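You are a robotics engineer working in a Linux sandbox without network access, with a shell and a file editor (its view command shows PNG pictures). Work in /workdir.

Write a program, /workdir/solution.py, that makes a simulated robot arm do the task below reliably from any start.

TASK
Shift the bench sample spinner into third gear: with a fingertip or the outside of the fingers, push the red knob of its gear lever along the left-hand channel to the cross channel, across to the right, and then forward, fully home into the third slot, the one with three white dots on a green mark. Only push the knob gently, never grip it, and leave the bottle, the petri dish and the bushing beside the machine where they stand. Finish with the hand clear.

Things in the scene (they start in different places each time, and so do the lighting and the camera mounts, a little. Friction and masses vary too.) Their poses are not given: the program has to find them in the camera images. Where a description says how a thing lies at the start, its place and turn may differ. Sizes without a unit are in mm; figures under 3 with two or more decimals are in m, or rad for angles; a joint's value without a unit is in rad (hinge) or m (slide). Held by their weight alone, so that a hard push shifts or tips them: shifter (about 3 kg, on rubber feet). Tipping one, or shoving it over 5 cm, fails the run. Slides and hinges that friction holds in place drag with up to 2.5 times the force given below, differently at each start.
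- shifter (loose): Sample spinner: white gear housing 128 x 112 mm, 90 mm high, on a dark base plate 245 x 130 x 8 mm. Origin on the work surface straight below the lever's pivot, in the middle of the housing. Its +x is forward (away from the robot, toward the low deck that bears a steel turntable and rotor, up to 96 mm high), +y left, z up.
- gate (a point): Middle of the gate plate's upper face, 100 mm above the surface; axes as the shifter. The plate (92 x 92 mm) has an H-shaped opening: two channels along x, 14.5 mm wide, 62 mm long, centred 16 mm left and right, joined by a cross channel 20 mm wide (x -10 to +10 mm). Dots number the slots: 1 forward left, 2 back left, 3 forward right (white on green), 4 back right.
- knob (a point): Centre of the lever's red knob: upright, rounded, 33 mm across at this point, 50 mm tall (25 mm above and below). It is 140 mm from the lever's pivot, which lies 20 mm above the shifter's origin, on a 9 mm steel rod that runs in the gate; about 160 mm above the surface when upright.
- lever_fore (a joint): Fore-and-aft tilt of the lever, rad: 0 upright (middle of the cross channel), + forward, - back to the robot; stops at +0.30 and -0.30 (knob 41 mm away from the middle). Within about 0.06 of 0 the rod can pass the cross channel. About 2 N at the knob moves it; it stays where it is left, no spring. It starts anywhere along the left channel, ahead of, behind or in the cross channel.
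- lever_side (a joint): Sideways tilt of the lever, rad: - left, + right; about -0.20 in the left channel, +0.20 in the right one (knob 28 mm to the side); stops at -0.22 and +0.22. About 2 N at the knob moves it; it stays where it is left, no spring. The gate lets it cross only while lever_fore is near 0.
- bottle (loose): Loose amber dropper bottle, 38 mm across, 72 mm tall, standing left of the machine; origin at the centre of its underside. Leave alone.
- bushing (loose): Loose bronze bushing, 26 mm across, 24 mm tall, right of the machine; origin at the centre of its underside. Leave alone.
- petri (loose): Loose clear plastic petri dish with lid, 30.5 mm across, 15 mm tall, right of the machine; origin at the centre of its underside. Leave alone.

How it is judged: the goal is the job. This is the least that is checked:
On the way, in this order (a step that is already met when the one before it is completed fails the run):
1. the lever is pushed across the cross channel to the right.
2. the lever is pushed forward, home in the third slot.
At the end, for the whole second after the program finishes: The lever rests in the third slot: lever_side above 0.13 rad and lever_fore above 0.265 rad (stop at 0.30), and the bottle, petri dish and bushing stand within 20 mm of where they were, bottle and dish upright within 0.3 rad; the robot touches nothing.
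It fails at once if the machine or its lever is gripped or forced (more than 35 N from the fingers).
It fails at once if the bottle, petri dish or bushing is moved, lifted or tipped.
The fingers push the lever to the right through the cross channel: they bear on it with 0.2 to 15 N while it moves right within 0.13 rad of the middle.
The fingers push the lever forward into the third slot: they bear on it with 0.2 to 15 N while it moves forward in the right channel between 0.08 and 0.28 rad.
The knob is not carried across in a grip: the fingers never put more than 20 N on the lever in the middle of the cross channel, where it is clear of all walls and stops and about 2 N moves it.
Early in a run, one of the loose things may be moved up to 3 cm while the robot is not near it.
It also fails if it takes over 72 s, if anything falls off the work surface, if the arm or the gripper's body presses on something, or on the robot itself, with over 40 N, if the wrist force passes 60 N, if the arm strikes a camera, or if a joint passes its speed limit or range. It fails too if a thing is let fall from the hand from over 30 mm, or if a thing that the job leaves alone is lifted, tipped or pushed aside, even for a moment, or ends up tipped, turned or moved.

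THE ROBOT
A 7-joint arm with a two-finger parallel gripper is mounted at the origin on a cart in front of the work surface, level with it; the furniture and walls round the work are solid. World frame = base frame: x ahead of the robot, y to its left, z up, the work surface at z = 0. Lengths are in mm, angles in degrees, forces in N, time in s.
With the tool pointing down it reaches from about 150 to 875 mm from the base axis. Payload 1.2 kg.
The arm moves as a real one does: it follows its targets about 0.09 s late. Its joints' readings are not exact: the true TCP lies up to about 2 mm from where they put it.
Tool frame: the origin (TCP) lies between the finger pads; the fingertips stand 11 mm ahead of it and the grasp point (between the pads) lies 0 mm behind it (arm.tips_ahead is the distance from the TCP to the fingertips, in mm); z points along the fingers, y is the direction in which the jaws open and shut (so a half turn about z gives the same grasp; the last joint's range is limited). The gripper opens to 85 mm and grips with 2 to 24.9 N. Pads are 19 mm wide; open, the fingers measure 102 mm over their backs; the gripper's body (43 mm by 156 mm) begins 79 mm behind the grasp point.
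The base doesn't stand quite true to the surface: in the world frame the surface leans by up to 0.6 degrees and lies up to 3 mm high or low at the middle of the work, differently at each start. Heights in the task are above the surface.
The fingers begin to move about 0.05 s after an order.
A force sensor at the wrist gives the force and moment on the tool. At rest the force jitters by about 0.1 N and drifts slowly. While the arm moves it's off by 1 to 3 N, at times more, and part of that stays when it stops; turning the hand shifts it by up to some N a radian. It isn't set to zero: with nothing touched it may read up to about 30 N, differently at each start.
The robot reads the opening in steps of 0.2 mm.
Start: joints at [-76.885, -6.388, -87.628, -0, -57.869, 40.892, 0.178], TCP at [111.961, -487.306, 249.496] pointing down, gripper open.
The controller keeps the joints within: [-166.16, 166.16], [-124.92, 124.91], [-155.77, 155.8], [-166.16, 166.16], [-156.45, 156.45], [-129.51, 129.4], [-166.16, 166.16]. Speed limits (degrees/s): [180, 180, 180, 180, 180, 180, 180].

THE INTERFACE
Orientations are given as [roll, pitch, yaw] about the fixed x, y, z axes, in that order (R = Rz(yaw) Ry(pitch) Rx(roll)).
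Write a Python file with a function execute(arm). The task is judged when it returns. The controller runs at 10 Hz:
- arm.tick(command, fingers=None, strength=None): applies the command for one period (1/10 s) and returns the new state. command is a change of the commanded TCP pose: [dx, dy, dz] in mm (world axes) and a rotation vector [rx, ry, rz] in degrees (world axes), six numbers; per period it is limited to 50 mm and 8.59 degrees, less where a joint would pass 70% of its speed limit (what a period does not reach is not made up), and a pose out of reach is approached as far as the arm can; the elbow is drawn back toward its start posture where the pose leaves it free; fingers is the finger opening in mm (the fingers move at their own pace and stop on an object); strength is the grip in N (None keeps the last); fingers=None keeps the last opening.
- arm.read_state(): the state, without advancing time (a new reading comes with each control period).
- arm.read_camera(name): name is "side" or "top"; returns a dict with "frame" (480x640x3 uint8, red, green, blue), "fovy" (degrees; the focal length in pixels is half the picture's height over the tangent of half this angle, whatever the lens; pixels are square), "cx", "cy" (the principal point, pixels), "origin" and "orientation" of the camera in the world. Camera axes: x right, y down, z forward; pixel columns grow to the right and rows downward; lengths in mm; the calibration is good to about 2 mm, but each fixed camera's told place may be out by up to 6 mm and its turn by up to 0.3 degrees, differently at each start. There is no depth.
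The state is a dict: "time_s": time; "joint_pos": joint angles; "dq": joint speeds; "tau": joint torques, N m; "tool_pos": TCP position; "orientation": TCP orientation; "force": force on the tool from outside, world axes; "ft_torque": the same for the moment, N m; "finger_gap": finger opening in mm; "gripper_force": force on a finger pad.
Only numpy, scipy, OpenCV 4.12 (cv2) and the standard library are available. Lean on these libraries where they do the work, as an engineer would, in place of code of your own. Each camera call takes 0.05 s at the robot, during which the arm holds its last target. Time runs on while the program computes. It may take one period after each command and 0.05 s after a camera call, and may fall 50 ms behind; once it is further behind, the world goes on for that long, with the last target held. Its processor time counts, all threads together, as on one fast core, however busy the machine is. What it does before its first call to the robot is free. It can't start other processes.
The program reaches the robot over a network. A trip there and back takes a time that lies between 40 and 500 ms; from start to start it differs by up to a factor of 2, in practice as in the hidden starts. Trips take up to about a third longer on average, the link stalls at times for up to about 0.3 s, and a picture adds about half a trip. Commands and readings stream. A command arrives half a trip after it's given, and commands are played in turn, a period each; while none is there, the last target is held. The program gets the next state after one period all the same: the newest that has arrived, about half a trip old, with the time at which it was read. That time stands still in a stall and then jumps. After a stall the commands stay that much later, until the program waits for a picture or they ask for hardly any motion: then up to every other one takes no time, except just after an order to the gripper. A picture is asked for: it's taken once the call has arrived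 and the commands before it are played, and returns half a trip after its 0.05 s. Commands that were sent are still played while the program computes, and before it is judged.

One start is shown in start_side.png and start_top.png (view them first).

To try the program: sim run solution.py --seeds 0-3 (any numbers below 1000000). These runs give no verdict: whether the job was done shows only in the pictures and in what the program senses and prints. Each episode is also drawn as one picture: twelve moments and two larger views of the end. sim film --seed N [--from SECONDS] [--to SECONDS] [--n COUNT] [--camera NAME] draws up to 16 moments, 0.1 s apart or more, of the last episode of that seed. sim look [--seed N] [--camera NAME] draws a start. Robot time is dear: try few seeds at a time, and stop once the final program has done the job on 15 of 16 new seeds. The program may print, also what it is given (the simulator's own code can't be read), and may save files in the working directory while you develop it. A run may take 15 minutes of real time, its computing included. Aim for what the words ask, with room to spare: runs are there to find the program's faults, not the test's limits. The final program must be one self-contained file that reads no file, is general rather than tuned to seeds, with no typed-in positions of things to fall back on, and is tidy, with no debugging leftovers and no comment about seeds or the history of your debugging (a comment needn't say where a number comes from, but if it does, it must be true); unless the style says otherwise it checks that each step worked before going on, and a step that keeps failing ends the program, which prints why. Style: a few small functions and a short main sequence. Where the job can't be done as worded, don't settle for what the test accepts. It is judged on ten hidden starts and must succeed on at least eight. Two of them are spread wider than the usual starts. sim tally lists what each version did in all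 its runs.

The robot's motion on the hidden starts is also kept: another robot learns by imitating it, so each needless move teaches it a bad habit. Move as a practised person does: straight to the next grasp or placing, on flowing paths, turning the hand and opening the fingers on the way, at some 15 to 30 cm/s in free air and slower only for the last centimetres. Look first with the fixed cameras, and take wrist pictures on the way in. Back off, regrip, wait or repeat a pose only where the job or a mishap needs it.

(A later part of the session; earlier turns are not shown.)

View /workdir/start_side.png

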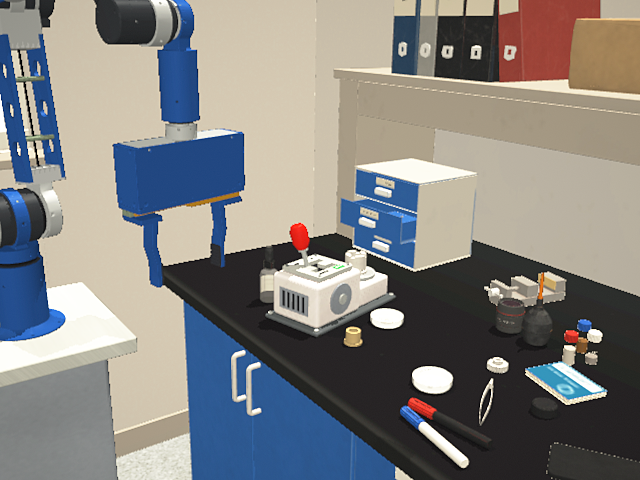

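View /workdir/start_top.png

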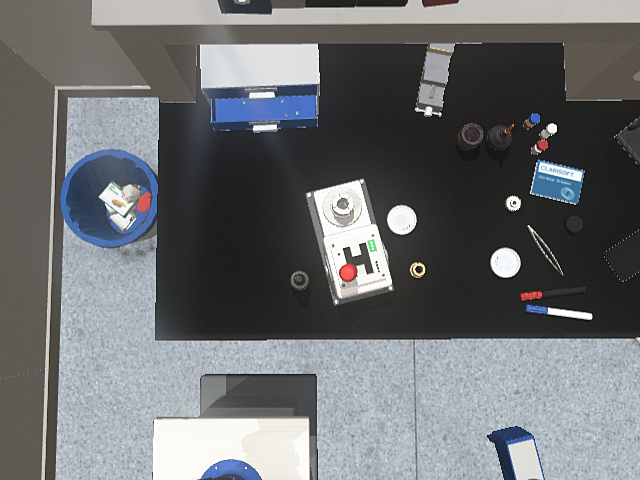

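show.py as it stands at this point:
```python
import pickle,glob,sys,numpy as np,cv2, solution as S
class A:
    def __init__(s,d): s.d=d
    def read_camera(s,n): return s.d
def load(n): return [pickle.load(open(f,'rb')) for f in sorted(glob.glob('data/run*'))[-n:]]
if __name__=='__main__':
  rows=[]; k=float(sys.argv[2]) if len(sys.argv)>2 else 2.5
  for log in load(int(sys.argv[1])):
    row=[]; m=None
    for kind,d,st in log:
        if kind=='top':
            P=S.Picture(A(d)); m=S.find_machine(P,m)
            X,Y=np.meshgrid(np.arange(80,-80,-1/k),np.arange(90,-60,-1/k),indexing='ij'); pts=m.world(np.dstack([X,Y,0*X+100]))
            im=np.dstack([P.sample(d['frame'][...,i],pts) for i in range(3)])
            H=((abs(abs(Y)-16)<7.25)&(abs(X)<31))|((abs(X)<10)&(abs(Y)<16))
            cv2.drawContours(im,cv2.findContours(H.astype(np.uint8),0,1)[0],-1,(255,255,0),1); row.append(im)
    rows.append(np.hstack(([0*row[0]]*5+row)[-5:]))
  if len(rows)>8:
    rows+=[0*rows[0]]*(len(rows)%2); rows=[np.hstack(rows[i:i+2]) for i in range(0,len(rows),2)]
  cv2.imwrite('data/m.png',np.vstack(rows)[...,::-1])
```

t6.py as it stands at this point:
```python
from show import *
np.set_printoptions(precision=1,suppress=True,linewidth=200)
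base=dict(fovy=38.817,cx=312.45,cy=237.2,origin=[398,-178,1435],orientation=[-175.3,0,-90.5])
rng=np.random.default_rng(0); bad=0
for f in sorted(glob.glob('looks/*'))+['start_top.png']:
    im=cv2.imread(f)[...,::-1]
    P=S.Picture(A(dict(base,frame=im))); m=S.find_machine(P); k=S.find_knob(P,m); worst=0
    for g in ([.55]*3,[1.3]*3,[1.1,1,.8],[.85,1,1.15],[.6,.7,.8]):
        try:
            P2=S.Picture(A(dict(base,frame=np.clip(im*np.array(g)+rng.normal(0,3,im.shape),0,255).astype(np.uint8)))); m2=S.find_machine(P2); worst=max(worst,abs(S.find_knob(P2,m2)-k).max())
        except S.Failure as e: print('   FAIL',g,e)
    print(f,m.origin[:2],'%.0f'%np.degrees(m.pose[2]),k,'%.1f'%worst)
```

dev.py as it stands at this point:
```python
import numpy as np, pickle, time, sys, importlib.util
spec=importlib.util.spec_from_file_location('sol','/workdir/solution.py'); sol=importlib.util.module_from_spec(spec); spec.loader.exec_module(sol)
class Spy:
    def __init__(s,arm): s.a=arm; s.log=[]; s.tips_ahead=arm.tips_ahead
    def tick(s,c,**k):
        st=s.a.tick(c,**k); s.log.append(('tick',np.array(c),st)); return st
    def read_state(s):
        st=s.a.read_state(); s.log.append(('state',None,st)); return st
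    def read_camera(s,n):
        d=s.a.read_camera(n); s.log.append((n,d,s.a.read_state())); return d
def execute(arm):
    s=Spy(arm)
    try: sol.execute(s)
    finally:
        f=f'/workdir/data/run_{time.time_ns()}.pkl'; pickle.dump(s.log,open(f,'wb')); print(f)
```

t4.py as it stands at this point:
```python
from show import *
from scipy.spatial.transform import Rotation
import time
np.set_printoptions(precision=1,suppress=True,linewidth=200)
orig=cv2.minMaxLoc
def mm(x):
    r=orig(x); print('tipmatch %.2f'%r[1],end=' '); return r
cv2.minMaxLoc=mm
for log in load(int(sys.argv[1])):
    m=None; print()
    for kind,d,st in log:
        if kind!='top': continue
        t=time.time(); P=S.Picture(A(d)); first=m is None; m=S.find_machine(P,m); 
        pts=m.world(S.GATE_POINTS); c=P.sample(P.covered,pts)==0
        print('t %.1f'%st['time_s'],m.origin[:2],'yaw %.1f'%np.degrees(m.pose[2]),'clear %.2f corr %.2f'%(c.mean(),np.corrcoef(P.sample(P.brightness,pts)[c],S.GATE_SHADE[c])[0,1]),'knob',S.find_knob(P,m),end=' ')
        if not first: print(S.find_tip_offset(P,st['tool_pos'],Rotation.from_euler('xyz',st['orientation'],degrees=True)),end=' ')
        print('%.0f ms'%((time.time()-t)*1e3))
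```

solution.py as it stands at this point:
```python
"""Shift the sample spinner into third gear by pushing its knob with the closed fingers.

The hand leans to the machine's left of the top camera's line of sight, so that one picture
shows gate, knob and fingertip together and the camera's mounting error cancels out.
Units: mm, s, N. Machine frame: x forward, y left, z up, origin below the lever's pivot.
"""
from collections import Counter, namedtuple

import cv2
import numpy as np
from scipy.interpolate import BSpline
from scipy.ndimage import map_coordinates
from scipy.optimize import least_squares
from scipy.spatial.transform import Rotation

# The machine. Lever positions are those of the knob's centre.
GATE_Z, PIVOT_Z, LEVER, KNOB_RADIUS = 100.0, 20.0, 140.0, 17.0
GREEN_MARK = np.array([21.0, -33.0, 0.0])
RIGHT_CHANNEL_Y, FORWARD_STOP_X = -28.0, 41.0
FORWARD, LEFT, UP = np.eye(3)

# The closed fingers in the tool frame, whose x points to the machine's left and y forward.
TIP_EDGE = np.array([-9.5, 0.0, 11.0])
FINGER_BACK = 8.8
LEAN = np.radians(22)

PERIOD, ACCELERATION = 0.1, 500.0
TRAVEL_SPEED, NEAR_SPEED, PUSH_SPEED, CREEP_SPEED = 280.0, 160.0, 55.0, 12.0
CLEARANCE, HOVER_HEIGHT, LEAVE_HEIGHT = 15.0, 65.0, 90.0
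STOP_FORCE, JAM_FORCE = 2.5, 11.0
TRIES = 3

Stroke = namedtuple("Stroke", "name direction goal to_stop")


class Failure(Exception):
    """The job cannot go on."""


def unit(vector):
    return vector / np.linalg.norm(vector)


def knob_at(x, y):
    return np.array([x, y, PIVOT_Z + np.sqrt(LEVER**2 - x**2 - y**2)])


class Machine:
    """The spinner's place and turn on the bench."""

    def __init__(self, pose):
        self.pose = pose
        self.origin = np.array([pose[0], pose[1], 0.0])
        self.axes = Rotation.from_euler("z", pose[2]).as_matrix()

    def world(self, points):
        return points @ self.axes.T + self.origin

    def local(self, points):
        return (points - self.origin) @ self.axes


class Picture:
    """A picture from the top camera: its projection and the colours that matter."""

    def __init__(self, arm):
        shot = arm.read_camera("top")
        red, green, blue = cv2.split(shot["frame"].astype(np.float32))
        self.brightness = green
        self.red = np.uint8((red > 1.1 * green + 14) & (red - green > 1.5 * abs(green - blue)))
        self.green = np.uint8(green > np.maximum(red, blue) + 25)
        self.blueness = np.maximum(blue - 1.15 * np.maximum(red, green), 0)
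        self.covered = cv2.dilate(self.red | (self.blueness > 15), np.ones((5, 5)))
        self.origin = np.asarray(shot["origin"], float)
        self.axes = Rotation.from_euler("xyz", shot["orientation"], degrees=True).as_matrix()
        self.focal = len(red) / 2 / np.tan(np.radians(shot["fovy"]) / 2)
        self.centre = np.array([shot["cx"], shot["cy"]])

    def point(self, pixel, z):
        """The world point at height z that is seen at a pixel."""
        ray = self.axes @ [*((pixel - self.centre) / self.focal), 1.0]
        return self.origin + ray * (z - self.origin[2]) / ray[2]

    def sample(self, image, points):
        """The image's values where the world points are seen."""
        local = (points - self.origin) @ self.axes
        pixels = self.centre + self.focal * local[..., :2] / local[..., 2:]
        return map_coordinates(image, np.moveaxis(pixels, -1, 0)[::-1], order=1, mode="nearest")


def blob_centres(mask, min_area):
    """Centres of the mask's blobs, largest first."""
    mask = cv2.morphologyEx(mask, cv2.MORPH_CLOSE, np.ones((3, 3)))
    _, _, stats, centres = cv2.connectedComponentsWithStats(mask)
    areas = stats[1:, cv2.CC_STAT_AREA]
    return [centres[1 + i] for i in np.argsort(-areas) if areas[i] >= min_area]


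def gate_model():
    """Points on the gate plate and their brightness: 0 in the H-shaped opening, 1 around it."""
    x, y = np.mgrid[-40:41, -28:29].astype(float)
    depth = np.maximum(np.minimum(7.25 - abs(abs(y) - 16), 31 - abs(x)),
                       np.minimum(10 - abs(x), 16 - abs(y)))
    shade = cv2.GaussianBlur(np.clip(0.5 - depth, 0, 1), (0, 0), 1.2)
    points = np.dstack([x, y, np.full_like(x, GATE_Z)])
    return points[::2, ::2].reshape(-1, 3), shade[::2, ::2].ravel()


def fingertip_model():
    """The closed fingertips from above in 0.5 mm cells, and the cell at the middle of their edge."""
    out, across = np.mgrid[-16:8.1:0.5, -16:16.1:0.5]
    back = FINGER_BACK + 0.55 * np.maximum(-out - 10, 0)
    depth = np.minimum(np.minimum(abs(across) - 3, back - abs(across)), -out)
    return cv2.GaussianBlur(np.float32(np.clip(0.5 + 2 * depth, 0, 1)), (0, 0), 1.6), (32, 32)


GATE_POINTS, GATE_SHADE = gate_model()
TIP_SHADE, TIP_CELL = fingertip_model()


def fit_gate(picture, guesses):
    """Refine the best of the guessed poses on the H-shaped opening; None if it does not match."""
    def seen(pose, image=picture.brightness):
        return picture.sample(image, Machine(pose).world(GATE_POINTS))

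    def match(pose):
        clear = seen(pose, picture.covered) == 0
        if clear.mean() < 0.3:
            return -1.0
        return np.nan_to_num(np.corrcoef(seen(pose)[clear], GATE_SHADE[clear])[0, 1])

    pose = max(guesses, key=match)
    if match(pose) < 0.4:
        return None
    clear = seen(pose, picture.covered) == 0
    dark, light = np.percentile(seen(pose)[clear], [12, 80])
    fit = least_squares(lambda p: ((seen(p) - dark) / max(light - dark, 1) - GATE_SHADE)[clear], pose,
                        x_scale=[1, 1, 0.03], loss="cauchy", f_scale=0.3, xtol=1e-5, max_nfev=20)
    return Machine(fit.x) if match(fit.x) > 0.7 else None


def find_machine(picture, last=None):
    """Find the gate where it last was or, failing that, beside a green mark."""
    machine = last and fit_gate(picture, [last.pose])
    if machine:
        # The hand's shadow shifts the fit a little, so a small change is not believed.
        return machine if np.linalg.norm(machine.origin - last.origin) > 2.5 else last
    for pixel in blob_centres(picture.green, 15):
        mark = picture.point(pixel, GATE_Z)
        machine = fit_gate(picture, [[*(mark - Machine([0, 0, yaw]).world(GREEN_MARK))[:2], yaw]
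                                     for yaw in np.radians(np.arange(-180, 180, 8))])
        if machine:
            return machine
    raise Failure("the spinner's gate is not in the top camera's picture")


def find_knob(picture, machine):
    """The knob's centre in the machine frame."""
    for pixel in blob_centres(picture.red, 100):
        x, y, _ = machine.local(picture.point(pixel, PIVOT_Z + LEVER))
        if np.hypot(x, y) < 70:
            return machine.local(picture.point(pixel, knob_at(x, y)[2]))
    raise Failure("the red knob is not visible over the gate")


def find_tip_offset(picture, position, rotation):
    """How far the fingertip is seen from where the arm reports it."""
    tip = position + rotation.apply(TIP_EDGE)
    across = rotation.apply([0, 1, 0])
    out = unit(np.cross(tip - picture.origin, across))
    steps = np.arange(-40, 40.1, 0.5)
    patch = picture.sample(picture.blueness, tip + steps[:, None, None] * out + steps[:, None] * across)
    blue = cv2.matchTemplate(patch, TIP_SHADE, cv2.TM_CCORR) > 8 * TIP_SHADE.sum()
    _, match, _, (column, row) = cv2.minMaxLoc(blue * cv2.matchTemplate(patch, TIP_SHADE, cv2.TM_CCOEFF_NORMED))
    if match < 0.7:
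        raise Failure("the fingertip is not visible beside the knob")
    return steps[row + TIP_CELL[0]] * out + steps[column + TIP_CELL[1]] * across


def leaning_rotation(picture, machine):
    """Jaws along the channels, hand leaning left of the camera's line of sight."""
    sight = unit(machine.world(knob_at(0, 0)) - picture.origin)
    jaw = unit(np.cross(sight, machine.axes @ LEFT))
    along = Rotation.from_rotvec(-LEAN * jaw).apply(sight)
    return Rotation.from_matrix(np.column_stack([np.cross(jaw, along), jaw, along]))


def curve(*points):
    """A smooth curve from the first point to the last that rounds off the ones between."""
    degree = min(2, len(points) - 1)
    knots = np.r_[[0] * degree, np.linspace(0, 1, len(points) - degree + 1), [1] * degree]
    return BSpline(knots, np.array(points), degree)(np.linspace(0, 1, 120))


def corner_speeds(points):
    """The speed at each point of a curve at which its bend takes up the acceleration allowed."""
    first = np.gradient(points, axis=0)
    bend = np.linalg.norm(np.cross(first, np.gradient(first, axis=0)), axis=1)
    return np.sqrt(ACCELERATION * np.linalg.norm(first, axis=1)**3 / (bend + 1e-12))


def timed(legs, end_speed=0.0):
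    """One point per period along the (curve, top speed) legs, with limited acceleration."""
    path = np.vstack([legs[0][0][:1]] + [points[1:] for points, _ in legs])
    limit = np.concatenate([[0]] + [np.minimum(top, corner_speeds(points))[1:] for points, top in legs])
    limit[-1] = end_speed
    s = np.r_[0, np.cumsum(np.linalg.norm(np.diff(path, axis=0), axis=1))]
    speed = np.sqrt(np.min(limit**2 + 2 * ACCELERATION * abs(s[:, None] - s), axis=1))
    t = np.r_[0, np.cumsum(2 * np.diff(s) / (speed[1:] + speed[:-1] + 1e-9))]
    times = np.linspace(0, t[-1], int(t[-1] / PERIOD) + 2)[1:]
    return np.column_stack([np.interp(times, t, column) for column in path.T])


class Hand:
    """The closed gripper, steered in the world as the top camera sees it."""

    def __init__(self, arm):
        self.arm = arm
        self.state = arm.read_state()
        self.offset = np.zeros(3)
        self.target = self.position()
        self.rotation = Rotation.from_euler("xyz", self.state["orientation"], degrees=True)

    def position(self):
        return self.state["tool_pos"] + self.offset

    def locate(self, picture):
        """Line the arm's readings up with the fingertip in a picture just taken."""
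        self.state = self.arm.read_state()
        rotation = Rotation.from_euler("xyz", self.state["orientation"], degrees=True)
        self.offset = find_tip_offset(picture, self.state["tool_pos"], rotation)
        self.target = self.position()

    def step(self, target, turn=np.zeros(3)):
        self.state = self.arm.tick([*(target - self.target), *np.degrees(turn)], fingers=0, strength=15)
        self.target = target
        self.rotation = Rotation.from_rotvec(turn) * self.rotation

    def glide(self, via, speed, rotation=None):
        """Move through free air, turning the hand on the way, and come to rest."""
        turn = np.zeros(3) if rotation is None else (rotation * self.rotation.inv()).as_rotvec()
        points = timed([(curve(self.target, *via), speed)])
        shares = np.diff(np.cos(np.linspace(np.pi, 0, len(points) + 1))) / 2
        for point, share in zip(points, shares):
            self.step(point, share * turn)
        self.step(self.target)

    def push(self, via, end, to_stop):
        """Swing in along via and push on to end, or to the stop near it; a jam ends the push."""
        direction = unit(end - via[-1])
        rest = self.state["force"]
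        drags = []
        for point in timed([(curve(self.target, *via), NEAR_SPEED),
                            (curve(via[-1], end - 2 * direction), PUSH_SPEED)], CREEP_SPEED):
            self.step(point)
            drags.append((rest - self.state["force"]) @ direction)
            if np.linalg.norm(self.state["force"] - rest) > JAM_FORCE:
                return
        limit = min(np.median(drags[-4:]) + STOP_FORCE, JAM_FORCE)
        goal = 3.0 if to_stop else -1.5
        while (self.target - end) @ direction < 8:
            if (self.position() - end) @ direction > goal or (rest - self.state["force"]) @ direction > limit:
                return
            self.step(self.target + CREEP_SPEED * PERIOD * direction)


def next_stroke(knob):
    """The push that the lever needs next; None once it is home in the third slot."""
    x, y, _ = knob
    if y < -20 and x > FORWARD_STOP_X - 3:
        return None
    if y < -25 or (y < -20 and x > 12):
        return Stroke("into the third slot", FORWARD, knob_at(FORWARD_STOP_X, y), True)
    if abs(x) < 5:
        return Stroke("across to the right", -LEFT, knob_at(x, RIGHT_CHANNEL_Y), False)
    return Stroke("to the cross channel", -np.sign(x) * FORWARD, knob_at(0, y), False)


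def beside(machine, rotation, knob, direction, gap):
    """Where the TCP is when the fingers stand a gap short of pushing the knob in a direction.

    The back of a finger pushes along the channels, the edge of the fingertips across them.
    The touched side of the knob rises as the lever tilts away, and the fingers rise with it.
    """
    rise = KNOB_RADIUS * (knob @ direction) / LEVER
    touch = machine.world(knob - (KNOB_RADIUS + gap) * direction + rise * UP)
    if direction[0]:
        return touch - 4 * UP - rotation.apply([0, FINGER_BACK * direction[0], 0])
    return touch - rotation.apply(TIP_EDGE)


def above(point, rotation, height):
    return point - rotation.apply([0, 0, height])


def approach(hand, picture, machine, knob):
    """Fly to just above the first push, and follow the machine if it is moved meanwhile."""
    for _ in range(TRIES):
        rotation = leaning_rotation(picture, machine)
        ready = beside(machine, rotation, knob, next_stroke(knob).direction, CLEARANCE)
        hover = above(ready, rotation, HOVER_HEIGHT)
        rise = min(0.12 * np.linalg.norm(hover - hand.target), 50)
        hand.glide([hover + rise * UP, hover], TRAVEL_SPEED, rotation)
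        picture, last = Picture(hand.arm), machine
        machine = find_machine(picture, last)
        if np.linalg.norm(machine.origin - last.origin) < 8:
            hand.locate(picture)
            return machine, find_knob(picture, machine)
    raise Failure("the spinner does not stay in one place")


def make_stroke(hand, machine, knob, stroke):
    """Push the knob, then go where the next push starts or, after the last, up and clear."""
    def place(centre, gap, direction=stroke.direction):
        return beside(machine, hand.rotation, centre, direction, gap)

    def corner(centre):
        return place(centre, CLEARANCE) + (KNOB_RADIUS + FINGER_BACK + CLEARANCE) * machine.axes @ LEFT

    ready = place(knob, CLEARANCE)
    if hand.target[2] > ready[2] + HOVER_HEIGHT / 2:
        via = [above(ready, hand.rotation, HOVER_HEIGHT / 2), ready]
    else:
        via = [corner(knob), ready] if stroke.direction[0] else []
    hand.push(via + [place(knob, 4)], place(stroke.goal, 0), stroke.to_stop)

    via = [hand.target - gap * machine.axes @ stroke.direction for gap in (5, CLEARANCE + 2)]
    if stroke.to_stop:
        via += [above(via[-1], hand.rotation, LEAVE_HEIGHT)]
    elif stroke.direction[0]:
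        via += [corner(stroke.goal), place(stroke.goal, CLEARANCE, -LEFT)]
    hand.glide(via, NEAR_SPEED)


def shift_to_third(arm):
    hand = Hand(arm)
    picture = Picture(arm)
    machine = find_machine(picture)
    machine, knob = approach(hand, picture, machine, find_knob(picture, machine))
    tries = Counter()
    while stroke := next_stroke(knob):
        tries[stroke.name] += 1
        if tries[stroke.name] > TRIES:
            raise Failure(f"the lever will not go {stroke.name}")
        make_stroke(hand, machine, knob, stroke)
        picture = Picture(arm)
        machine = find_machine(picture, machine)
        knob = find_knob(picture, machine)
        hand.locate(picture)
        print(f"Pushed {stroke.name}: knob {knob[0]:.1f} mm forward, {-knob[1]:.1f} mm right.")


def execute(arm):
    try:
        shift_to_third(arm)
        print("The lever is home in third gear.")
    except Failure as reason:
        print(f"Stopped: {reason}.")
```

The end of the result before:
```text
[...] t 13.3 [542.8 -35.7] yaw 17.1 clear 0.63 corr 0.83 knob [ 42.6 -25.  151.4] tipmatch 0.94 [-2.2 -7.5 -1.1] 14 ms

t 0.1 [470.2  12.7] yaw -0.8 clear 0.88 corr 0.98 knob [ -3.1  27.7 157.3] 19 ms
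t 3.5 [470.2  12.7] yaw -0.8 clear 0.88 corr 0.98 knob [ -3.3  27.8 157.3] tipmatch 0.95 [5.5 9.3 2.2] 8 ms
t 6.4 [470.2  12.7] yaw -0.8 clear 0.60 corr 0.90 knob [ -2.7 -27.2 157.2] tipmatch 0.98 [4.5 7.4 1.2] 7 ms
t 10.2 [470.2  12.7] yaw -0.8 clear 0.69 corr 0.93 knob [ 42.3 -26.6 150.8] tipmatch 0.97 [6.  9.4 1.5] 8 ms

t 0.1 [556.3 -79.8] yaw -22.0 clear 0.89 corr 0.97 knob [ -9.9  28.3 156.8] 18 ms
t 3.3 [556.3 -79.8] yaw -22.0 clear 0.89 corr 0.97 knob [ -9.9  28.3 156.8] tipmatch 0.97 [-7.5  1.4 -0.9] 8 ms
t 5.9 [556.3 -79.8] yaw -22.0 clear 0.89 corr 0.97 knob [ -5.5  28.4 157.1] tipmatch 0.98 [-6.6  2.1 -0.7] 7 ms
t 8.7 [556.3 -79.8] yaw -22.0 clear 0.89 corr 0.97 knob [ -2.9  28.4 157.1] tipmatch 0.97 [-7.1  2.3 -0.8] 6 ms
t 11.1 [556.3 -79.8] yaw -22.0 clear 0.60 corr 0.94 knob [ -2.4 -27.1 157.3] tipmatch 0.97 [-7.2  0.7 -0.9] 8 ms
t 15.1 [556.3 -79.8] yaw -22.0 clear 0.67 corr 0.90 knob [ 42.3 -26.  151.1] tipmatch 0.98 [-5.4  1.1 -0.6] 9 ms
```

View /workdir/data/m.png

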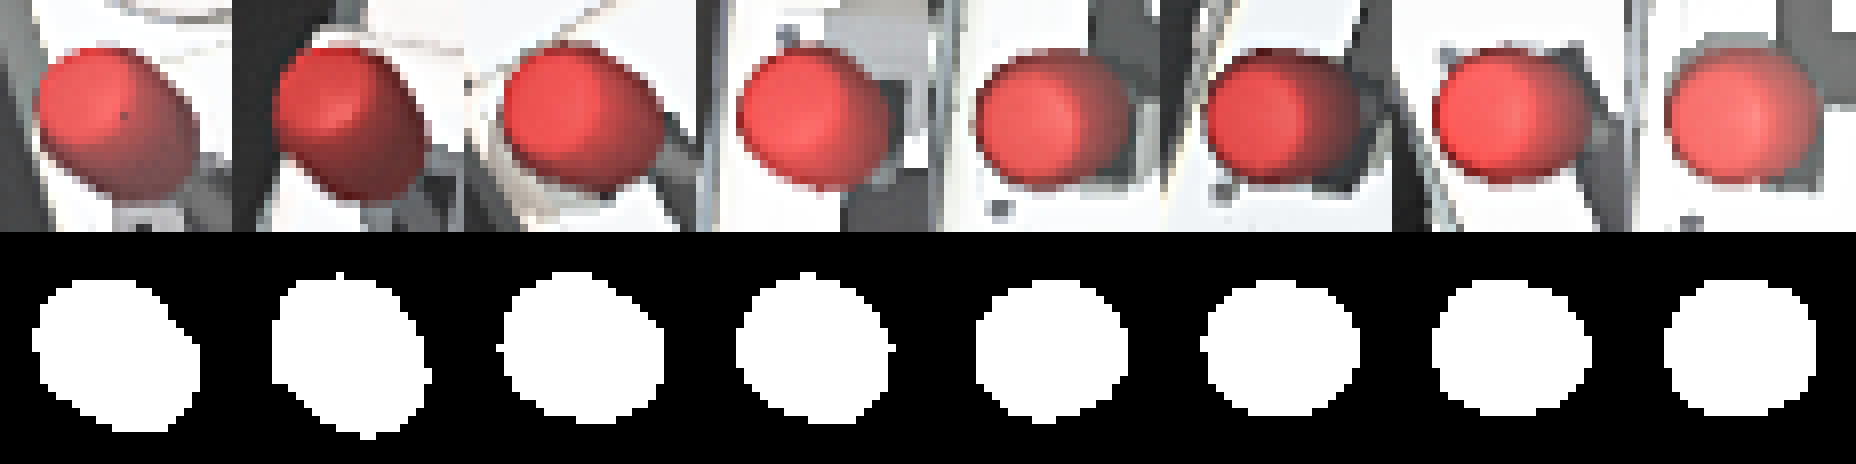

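```bash
cd /workdir; python3 show.py 6 2; cat > t8.py <<'E'
from show import *
np.set_printoptions(precision=1,suppress=True,linewidth=220)
from scipy.spatial.transform import Rotation
for log in load(int(sys.argv[1])):
    tops=[i for i,e in enumerate(log) if e[0]=='top']
    P=S.Picture(A(log[tops[1]][1])); m=S.find_machine(P); st=log[tops[1]][2]
    R=Rotation.from_euler('xyz',st['orientation'],degrees=True); off=S.find_tip_offset(P,st['tool_pos'],R)
    end=m.local(S.beside(m,R,S.knob_at(41,-28),S.FORWARD,0))
    seg=[e[2] for e in log[tops[-2]:tops[-1]] if e[0]=='tick']; f0=log[tops[-2]][2]['force']
    x=np.array([m.local(s['tool_pos']+off)-end for s in seg]); F=np.array([(f0-s['force'])@m.axes for s in seg]); i=x[:,0].argmax()
    print('x ',x[i-10:i+2,0],' y',x[i,1].round(1));print('Fx',F[i-10:i+2,0],'F',F[i],'\n')
E
python3 t8.py 6
```

View /workdir/data/m.png

```text
x  [-31.3 -24.5 -19.  -12.7  -7.4  -3.1  -0.9  -0.4  -0.    0.2   0.3  -0.1]  y 4.4
Fx [3.9 3.6 4.1 3.8 3.7 3.1 4.5 5.4 6.5 7.1 7.2 4.9] F [ 7.2  2.9 -3. ] 

x  [-9.  -4.4 -1.3 -0.2  0.4  0.9  1.2  1.5  1.7  1.7  1.8  1.7]  y 0.1
Fx [4.1 4.  3.8 4.3 4.6 5.5 6.6 7.3 8.2 8.2 8.6 8.2] F [ 8.6  1.5 -2.8] 

x  [-15.3 -10.   -5.7  -3.4  -2.4  -1.8  -1.3  -0.9  -0.7  -0.4  -0.4  -0.9]  y -1.5
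Fx [2.9 2.7 2.6 2.7 3.3 3.9 4.8 5.4 6.6 7.6 7.7 5.5] F [ 7.7  1.8 -2.2] 

x  [-6.  -4.  -2.8 -1.8 -0.7  0.3  1.   1.6  2.   2.2  2.3  1.5]  y 1.2
Fx [3.  2.7 3.1 3.1 2.8 3.1 4.3 5.2 6.1 6.9 6.8 4.3] F [ 6.8  1.6 -1.1] 

x  [-23.3 -17.6 -12.3  -7.3  -3.1  -0.7   0.    0.6   1.3   1.7   1.8   1.1]  y 3.6
Fx [2.1 1.7 2.5 1.8 2.4 2.2 2.9 4.  5.1 5.8 5.9 4.2] F [5.9 1.5 2. ] 

x  [-14.5  -9.   -4.7  -2.3  -1.2  -0.4   0.1   0.5   0.8   1.1   1.1   0.6]  y 1.4
Fx [4.5 4.  3.5 3.9 4.1 4.5 5.2 5.9 6.8 7.8 7.7 5.4] F [ 7.7  2.3 -1.9]
```

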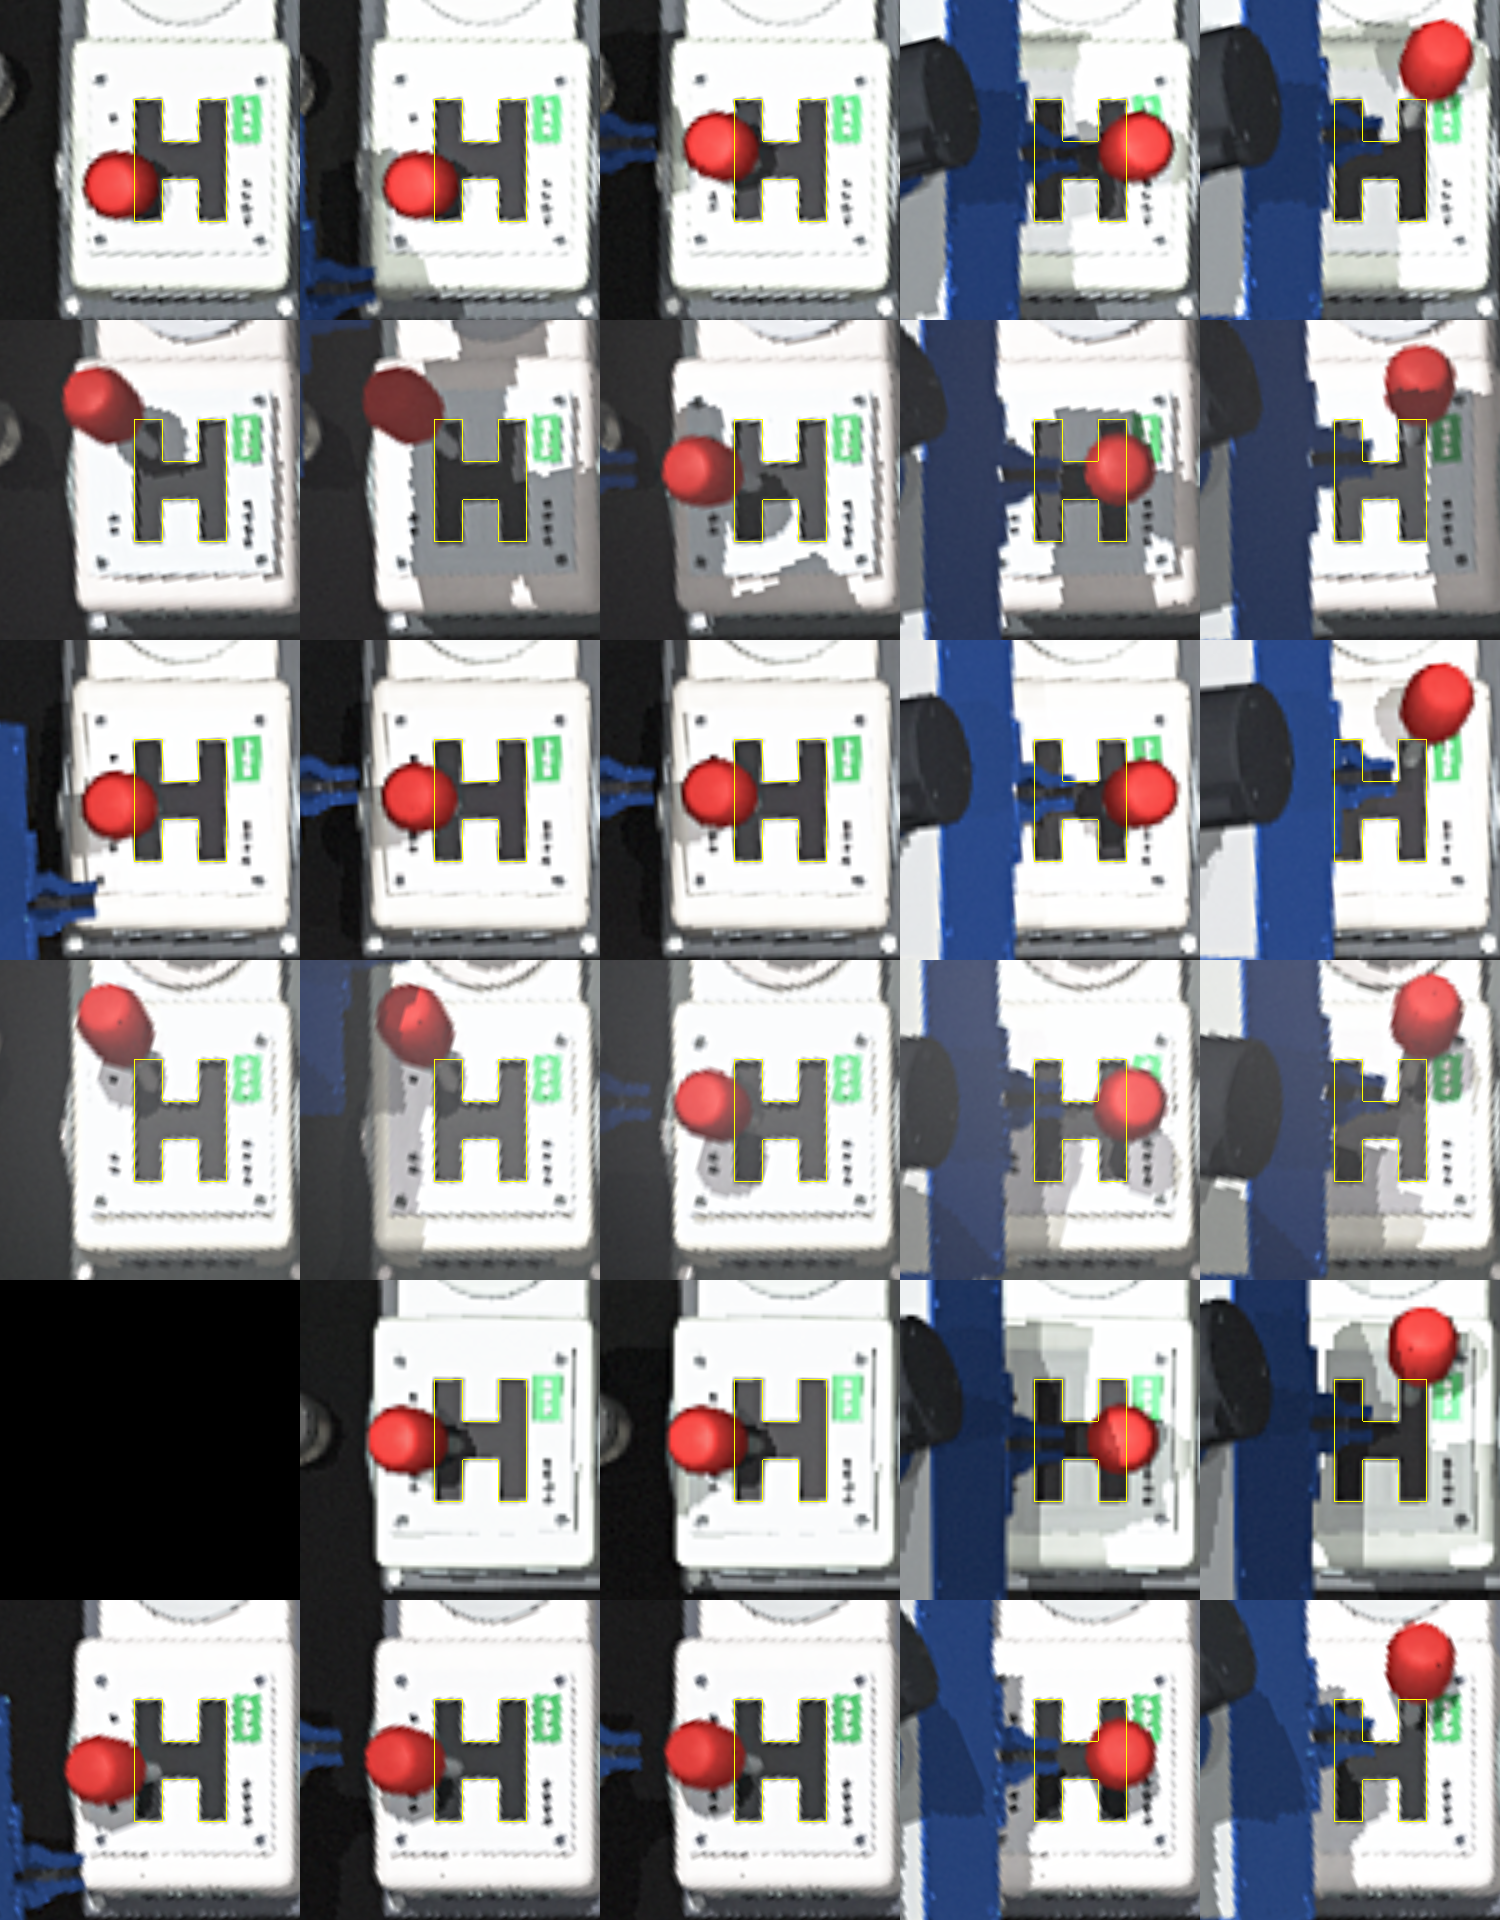

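```bash
cd /workdir; python3 - <<'E'
s=open('solution.py').read()
def rep(a,b):
    global s
    assert a in s,a
    s=s.replace(a,b)
rep("""        self.brightness = green
""","""        low, high = cv2.erode(green, np.ones((5, 5))), cv2.dilate(green, np.ones((5, 5)))
        self.contrast = (2 * green - low - high) / (high - low + 20)  # alike in light and shadow
""")
rep("blue - 1.15 * np.maximum(red, green)","blue - 1.1 * np.maximum(red, green)")
a=s.index("def gate_model"); b=s.index("def fingertip_model")
s=s[:a]+'''def gate_model():
    """Points along the rim of the H-shaped opening and their contrast: -1 inside, +1 outside."""
    x, y = np.mgrid[-36:36:1.5, -28.5:29:1.5]
    depth = np.maximum(np.minimum(7.25 - abs(abs(y) - 16), 31 - abs(x)),
                       np.minimum(10 - abs(x), 16 - abs(y)))
    rim = abs(depth) < 3
    return np.column_stack([x[rim], y[rim], np.full(rim.sum(), GATE_Z)]), -np.tanh(depth[rim] / 1.5)


'''+s[b:]
a=s.index("def fit_gate"); b=s.index("def find_machine")
s=s[:a]+'''def fit_gate(picture, guesses):
    """Refine the best of the guessed poses on the H-shaped opening; None if it does not match."""
    def seen(image, pose):
        return picture.sample(image, Machine(pose).world(GATE_POINTS))

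    def match(pose):
        clear = seen(picture.covered, pose) == 0
        agreement = (seen(picture.contrast, pose) * GATE_SHADE)[clear].sum()
        return agreement / max((GATE_SHADE[clear]**2).sum(), 0.3 * (GATE_SHADE**2).sum())

    guess = max(guesses, key=match)
    clear = seen(picture.covered, guess) == 0
    fit = least_squares(lambda pose: clear * (seen(picture.contrast, pose) - GATE_SHADE), guess,
                        x_scale=[1, 1, 0.03], loss="soft_l1", f_scale=0.5, xtol=1e-5, max_nfev=20)
    return Machine(fit.x) if match(fit.x) > 0.55 else None


'''+s[b:]
rep("np.arange(-180, 180, 8)","np.arange(-180, 180, 5)")
open('solution.py','w').write(s)
E
cat > t9.py <<'E'
from show import *
from scipy.spatial.transform import Rotation
import time
np.set_printoptions(precision=1,suppress=True,linewidth=220)
def match(P,pose):
    pts=S.Machine(pose).world(S.GATE_POINTS); c=P.sample(P.covered,pts)==0
    return (P.sample(P.contrast,pts)*S.GATE_SHADE)[c].sum()/max((S.GATE_SHADE[c]**2).sum(),.3*(S.GATE_SHADE**2).sum()), c.mean()
ols=S.least_squares; last=[]
def ls(*a,**k):
    r=ols(*a,**k); last.append(r.x); return r
S.least_squares=ls
rng=np.random.default_rng(0)
for log in load(int(sys.argv[1])):
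    m=None; n=0; out=[]; false=0; glob_=''
    for kind,d,st in log:
        if kind!='top': continue
        n+=1; P=S.Picture(A(d)); t=time.time()
        if m is None: m=S.find_machine(P); out.append('%.2f %dms'%(match(P,m.pose)[0],(time.time()-t)*1e3)); continue
        S.fit_gate(P,[m.pose]); out.append('%.2f c%.2f d%.1f'%(*match(P,last[-1]),np.linalg.norm(last[-1][:2]-m.pose[:2])))
        try: glob_+=' %.1f'%np.linalg.norm(S.find_machine(P).origin-m.origin)
        except S.Failure: glob_+=' X'
        if n==2:
            R=Rotation.from_euler('xyz',st['orientation'],degrees=True); off=S.find_tip_offset(P,st['tool_pos'],R)
            out.append('blue %.0f'%P.sample(P.blueness,st['tool_pos']+off+R.apply([[-9.5,6,0],[-9.5,-6,0]])).mean())
            for dx in range(-32,33,4):
              for dy in range(-32,33,4):
                S.fit_gate(P,[m.pose+np.r_[m.axes[:2,:2]@[dx,dy],0]])
                if np.linalg.norm(last[-1][:2]-m.pose[:2])>2.5: false=max(false,match(P,last[-1])[0])
    print(' | '.join(out),'|| false %.2f'%false,'global',glob_)
E
python3 t9.py 8; python3 t6.py | awk '{printf "%s ", $NF} /FAIL/{print}'
```

```text
0.91 15ms | 0.91 c0.88 d0.0 | blue 42 | 0.91 c0.88 d0.1 | 0.86 c0.57 d0.1 | 0.90 c0.67 d0.5 || false 0.51 global  0.0 0.1 0.1 0.5
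0.91 12ms | 0.88 c0.85 d0.1 | blue 44 | 0.89 c0.85 d0.3 | 0.76 c0.51 d0.6 | 0.82 c0.55 d0.2 || false 0.44 global  0.1 0.3 X 0.2
0.91 14ms | 0.91 c0.80 d0.0 | blue 37 | 0.90 c0.82 d0.3 | 0.86 c0.51 d0.3 | 0.87 c0.60 d0.6 || false 0.45 global  0.0 0.3 X 0.6
0.85 14ms | 0.79 c0.92 d0.5 | blue 28 | 0.86 c0.88 d0.3 | 0.70 c0.58 d0.4 | 0.78 c0.69 d0.3 || false 0.43 global  0.5 0.4 0.4 0.3
0.93 15ms | 0.94 c0.84 d0.0 | blue 58 | 0.94 c0.84 d0.0 | 0.94 c0.84 d0.0 | 0.92 c0.60 d0.2 | 0.94 c0.49 d1.0 || false 0.47 global  0.0 0.0 0.0 X 1.1
0.89 28ms | 0.88 c0.94 d0.0 | blue 28 | 0.87 c0.86 d0.5 | 0.82 c0.60 d0.4 | 0.79 c0.59 d0.4 || false 0.52 global  0.0 0.5 X 0.2
0.90 14ms | 0.90 c0.88 d0.0 | blue 32 | 0.84 c0.57 d0.3 | 0.81 c0.71 d0.3 || false 0.45 global  0.0 0.3 0.3
0.88 13ms | 0.87 c0.88 d0.0 | blue 51 | 0.88 c0.88 d0.0 | 0.88 c0.88 d0.0 | 0.85 c0.60 d0.3 | 0.83 c0.66 d0.3 || false 0.47 global  0.0 0.0 0.0 0.3 0.3
picture    FAIL [0.85, 1, 1.15] the spinner's gate is not in the top camera's picture
1.3 0.7 picture    FAIL [0.85, 1, 1.15] the spinner's gate is not in the top camera's picture
0.9 0.5 0.5 0.4 0.7 picture    FAIL [0.85, 1, 1.15] the spinner's gate is not in the top camera's picture
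0.1 0.4 picture    FAIL [0.85, 1, 1.15] the spinner's gate is not in the top camera's picture
0.6 0.4 0.4 0.4 picture    FAIL [0.85, 1, 1.15] the spinner's gate is not in the top camera's picture
0.6 picture    FAIL [0.85, 1, 1.15] the spinner's gate is not in the top camera's picture
0.7 1.3 0.4 picture    FAIL [0.85, 1, 1.15] the spinner's gate is not in the top camera's picture
0.3 1.4 picture    FAIL [0.6, 0.7, 0.8] the spinner's gate is not in the top camera's picture
0.5 picture    FAIL [0.85, 1, 1.15] the spinner's gate is not in the top camera's picture
0.4 0.9 0.4 0.5 1.2 picture    FAIL [0.6, 0.7, 0.8] the spinner's gate is not in the top camera's picture
0.8 0.4 0.4 0.6 0.6 1.8 0.9 0.7 0.7 1.0 0.5 0.9 1.1 0.5 2.1 0.1
```

```bash
cd /workdir; python3 - <<'E'
s=open('solution.py').read()
def rep(a,b):
    global s
    assert a in s,a
    s=s.replace(a,b)
def block(a,b,new):
    global s
    i=s.index(a); j=s.index(b); s=s[:i]+new+s[j:]
rep("self.red | (self.blueness > 15)","self.red | (blue > 1.25 * np.maximum(red, green) + 8)")
rep("RIGHT_CHANNEL_Y, FORWARD_STOP_X = -28.0, 41.0","RIGHT_CHANNEL_Y, FORWARD_STOP_X = -28.5, 41.0")
rep("opening; None if it does not match.","opening; return (match, machine).")
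rep("    return Machine(fit.x) if match(fit.x) > 0.55 else None","    return match(fit.x), Machine(fit.x)")
block("def find_machine","def find_knob",'''def find_machine(picture, last=None):
    """Find the gate where it last was or, failing a good match there, beside a green mark."""
    best = fit_gate(picture, [last.pose]) if last else (0, None)
    for pixel in blob_centres(picture.green, 15):
        if best[0] > 0.7:
            break
        mark = picture.point(pixel, GATE_Z)
        guesses = [[*(mark - Machine([0, 0, yaw]).world(GREEN_MARK))[:2], yaw]
                   for yaw in np.radians(np.arange(-180, 180, 5))]
        best = max(best, fit_gate(picture, guesses), key=lambda fit: fit[0])
    match, machine = best
    if match < 0.55:
        raise Failure("the spinner's gate is not in the top camera's picture")
    # The hand hides part of the gate, so the earlier fit stands unless the machine has moved.
    return last if last and np.linalg.norm(machine.origin - last.origin) < 2 else machine


''')
block("    def push(","def next_stroke",'''    def push(self, via, end, to_stop):
        """Swing in along via and push on to end, or to the stop felt there; a jam ends the push."""
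        direction = unit(end - via[-1])
        rest = self.state["force"]
        drags = []
        for point in timed([(curve(self.target, *via), NEAR_SPEED),
                            (curve(via[-1], end - 2 * direction), PUSH_SPEED)], CREEP_SPEED):
            self.step(point)
            drags.append((rest - self.state["force"]) @ direction)
            if np.linalg.norm(rest - self.state["force"]) > JAM_FORCE:
                return
        # The arm yields under load, so the target creeps past the end until the hand is there.
        for lead in np.minimum(CREEP_SPEED * PERIOD * np.arange(1, 13) - 2, 7 if to_stop else 3):
            self.step(end + lead * direction)
            progress = (self.position() - end) @ direction
            force = (rest - self.state["force"]) @ direction
            stop_felt = progress > -2.5 and force > np.median(drags[-4:]) + STOP_FORCE
            if force > JAM_FORCE or (stop_felt if to_stop else progress > -1.5):
                return


''')
block("def approach","def make_stroke",'''def approach(hand, picture, machine, knob):
    """Fly to above the first push, closing the fingers and turning the hand on the way."""
    rotation = leaning_rotation(picture, machine)
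    ready = beside(machine, rotation, knob, next_stroke(knob).direction, CLEARANCE)
    hover = above(ready, rotation, HOVER_HEIGHT)
    hand.glide([hover + 40 * UP, hover], TRAVEL_SPEED, rotation)


''')
rep("above(ready, hand.rotation, HOVER_HEIGHT / 2), ready]","above(ready, hand.rotation, 0.8 * HOVER_HEIGHT), ready]")
block("def shift_to_third","def execute",'''def shift_to_third(arm):
    hand = Hand(arm)
    picture = Picture(arm)
    machine = find_machine(picture)
    knob = find_knob(picture, machine)
    approach(hand, picture, machine, knob)

    picture = Picture(arm)
    hand.locate(picture)
    machine = find_machine(picture, machine)  # it may have been moved meanwhile

    tries = Counter()
    while stroke := next_stroke(knob):
        tries[stroke.name] += 1
        if tries[stroke.name] > TRIES:
            raise Failure(f"the lever will not go {stroke.name}")
        make_stroke(hand, machine, knob, stroke)
        picture = Picture(arm)
        machine = find_machine(picture, machine)
        knob = find_knob(picture, machine)
        print(f"Pushed {stroke.name}: knob at x = {knob[0]:.1f} mm, y = {knob[1]:.1f} mm.")


''')
open('solution.py','w').write(s)
E
python3 t6.py | awk '{printf "%s ", $NF} /FAIL/{print}'; echo; sim run dev.py --seeds 101,104,130,126,138,131 | grep -v -e drawn -e pkl; python3 t4.py 6 2>&1 | cut -c1-130; python3 t8.py 6
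```

```text
1.7 0.4 0.5 0.2 0.4 0.2 0.8 0.6 0.1 0.4 0.4 0.3 0.2 0.6 0.4 0.8 0.4 0.2 0.1 0.4 0.4 0.3 0.4 0.3 0.2 1.1 0.4 0.4 0.2 0.6 0.3 0.5 0.5 0.7 0.3 0.5 0.4 0.3 0.3 0.3 0.3 
seed 101: ran (13.27 s)
  peaks (forces smoothed over 0.04 s; joint_speed as a share of its limit): {'wrist_N': 9.28, 'joint_speed': 0.37}
  printed:
    Pushed to the cross channel: knob at x = 1.4 mm, y = 28.5 mm.
    Pushed across to the right: knob at x = 1.3 mm, y = -28.5 mm.
    Pushed into the third slot: knob at x = 41.2 mm, y = -28.3 mm.
    The lever is home in third gear.
seed 104: ran (13.55 s)
  peaks (forces smoothed over 0.04 s; joint_speed as a share of its limit): {'wrist_N': 9.06, 'joint_speed': 0.37}
  printed:
    Pushed to the cross channel: knob at x = -0.6 mm, y = 28.1 mm.
    Pushed across to the right: knob at x = -0.2 mm, y = -27.5 mm.
    Pushed into the third slot: knob at x = 42.5 mm, y = -26.5 mm.
    The lever is home in third gear.
seed 130: ran (10.89 s)
  peaks (forces smoothed over 0.04 s; joint_speed as a share of its limit): {'wrist_N': 7.71, 'joint_speed': 0.35}
  printed:
    Pushed across to the right: knob at x = -1.2 mm, y = -28.9 mm.
    Pushed into the third slot: knob at x = 42.0 mm, y = -26.6 mm.
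    The lever is home in third gear.
seed 126: ran (14.1 s)
  peaks (forces smoothed over 0.04 s; joint_speed as a share of its limit): {'wrist_N': 8.75, 'joint_speed': 0.31}
  printed:
    Pushed to the cross channel: knob at x = -0.4 mm, y = 28.0 mm.
    Pushed across to the right: knob at x = -1.4 mm, y = -29.0 mm.
    Pushed into the third slot: knob at x = 42.2 mm, y = -29.6 mm.
    The lever is home in third gear.
seed 138: ran (13.19 s)
  peaks (forces smoothed over 0.04 s; joint_speed as a share of its limit): {'wrist_N': 7.81, 'joint_speed': 0.39}
  printed:
    Pushed to the cross channel: knob at x = 0.5 mm, y = 28.0 mm.
    Pushed across to the right: knob at x = 0.3 mm, y = -28.3 mm.
    Pushed into the third slot: knob at x = 42.0 mm, y = -28.2 mm.
    The lever is home in third gear.
seed 131: ran (14.02 s)
  peaks (forces smoothed over 0.04 s; joint_speed as a share of its limit): {'wrist_N': 8.29, 'joint_speed': 0.4}
  printed:
    Pushed to the cross channel: knob at x = -0.7 mm, y = 28.8 mm.
    Pushed across to the right: knob at x = -0.3 mm, y = -26.9 mm.
    Pushed into the third slot: knob at x = 41.7 mm, y = -26.3 mm.
    The lever is home in third gear.
6 run

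Traceback (most recent call last):
  File "/workdir/t4.py", line 15, in <module>
    print('t %.1f'%st['time_s'],m.origin[:2],'yaw %.1f'%np.degrees(m.pose[2]),'clear %.2f corr %.2f'%(c.mean(),np.corrcoef(P.sampl
                                                                                                                                  
AttributeError: 'Picture' object has no attribute 'brightness'
x  [-24.5 -19.2 -14.2  -9.1  -4.3  -1.7  -1.   -0.6  -0.2   0.1   0.1  -0.5]  y -3.1
Fx [4.7 3.8 3.5 3.4 3.5 3.8 4.4 5.3 6.3 7.3 7.2 4.7] F [ 7.2  1.9 -1.4] 

x  [-14.8  -9.5  -4.4  -1.7  -0.6  -0.1   0.4   0.7   1.    1.2   1.3   0.8]  y -1.8
Fx [3.6 4.1 3.8 3.7 3.7 4.4 5.3 6.2 6.8 7.9 8.1 6. ] F [ 8.1  2.  -2.7] 

x  [-23.4 -17.  -11.9  -6.6  -2.4  -1.3  -0.6  -0.3  -0.    0.2   0.4   0.4]  y -2.1
Fx [3.  2.6 2.9 3.1 2.7 3.7 4.8 5.6 6.5 7.5 8.2 7.9] F [ 8.2  1.1 -3.9] 

x  [-9.8 -5.1 -2.5 -1.9 -1.9 -0.3  0.1  0.5  0.8  1.   1.1  1.1]  y -2.5
Fx [3.4 3.5 3.3 3.5 3.5 4.6 5.4 6.  7.1 7.8 8.2 7.8] F [ 8.2  0.3 -2.9] 

x  [-15.6 -10.1  -5.4  -2.5  -1.5  -0.9  -0.3   0.1   0.4   0.6   0.7   0.1]  y -2.3
Fx [2.7 2.9 2.6 3.1 2.8 3.6 4.5 5.2 5.9 6.7 6.7 4.9] F [ 6.7  3.8 -2.1] 

x  [-15.6  -8.6  -4.1  -1.6  -0.5   0.6   1.3   1.8   2.2   2.3   2.5   2.5]  y -0.5
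Fx [4.1 3.6 3.8 4.2 4.2 4.2 5.1 5.2 6.4 7.1 7.9 7.2] F [ 7.9  2.5 -1.7]
```

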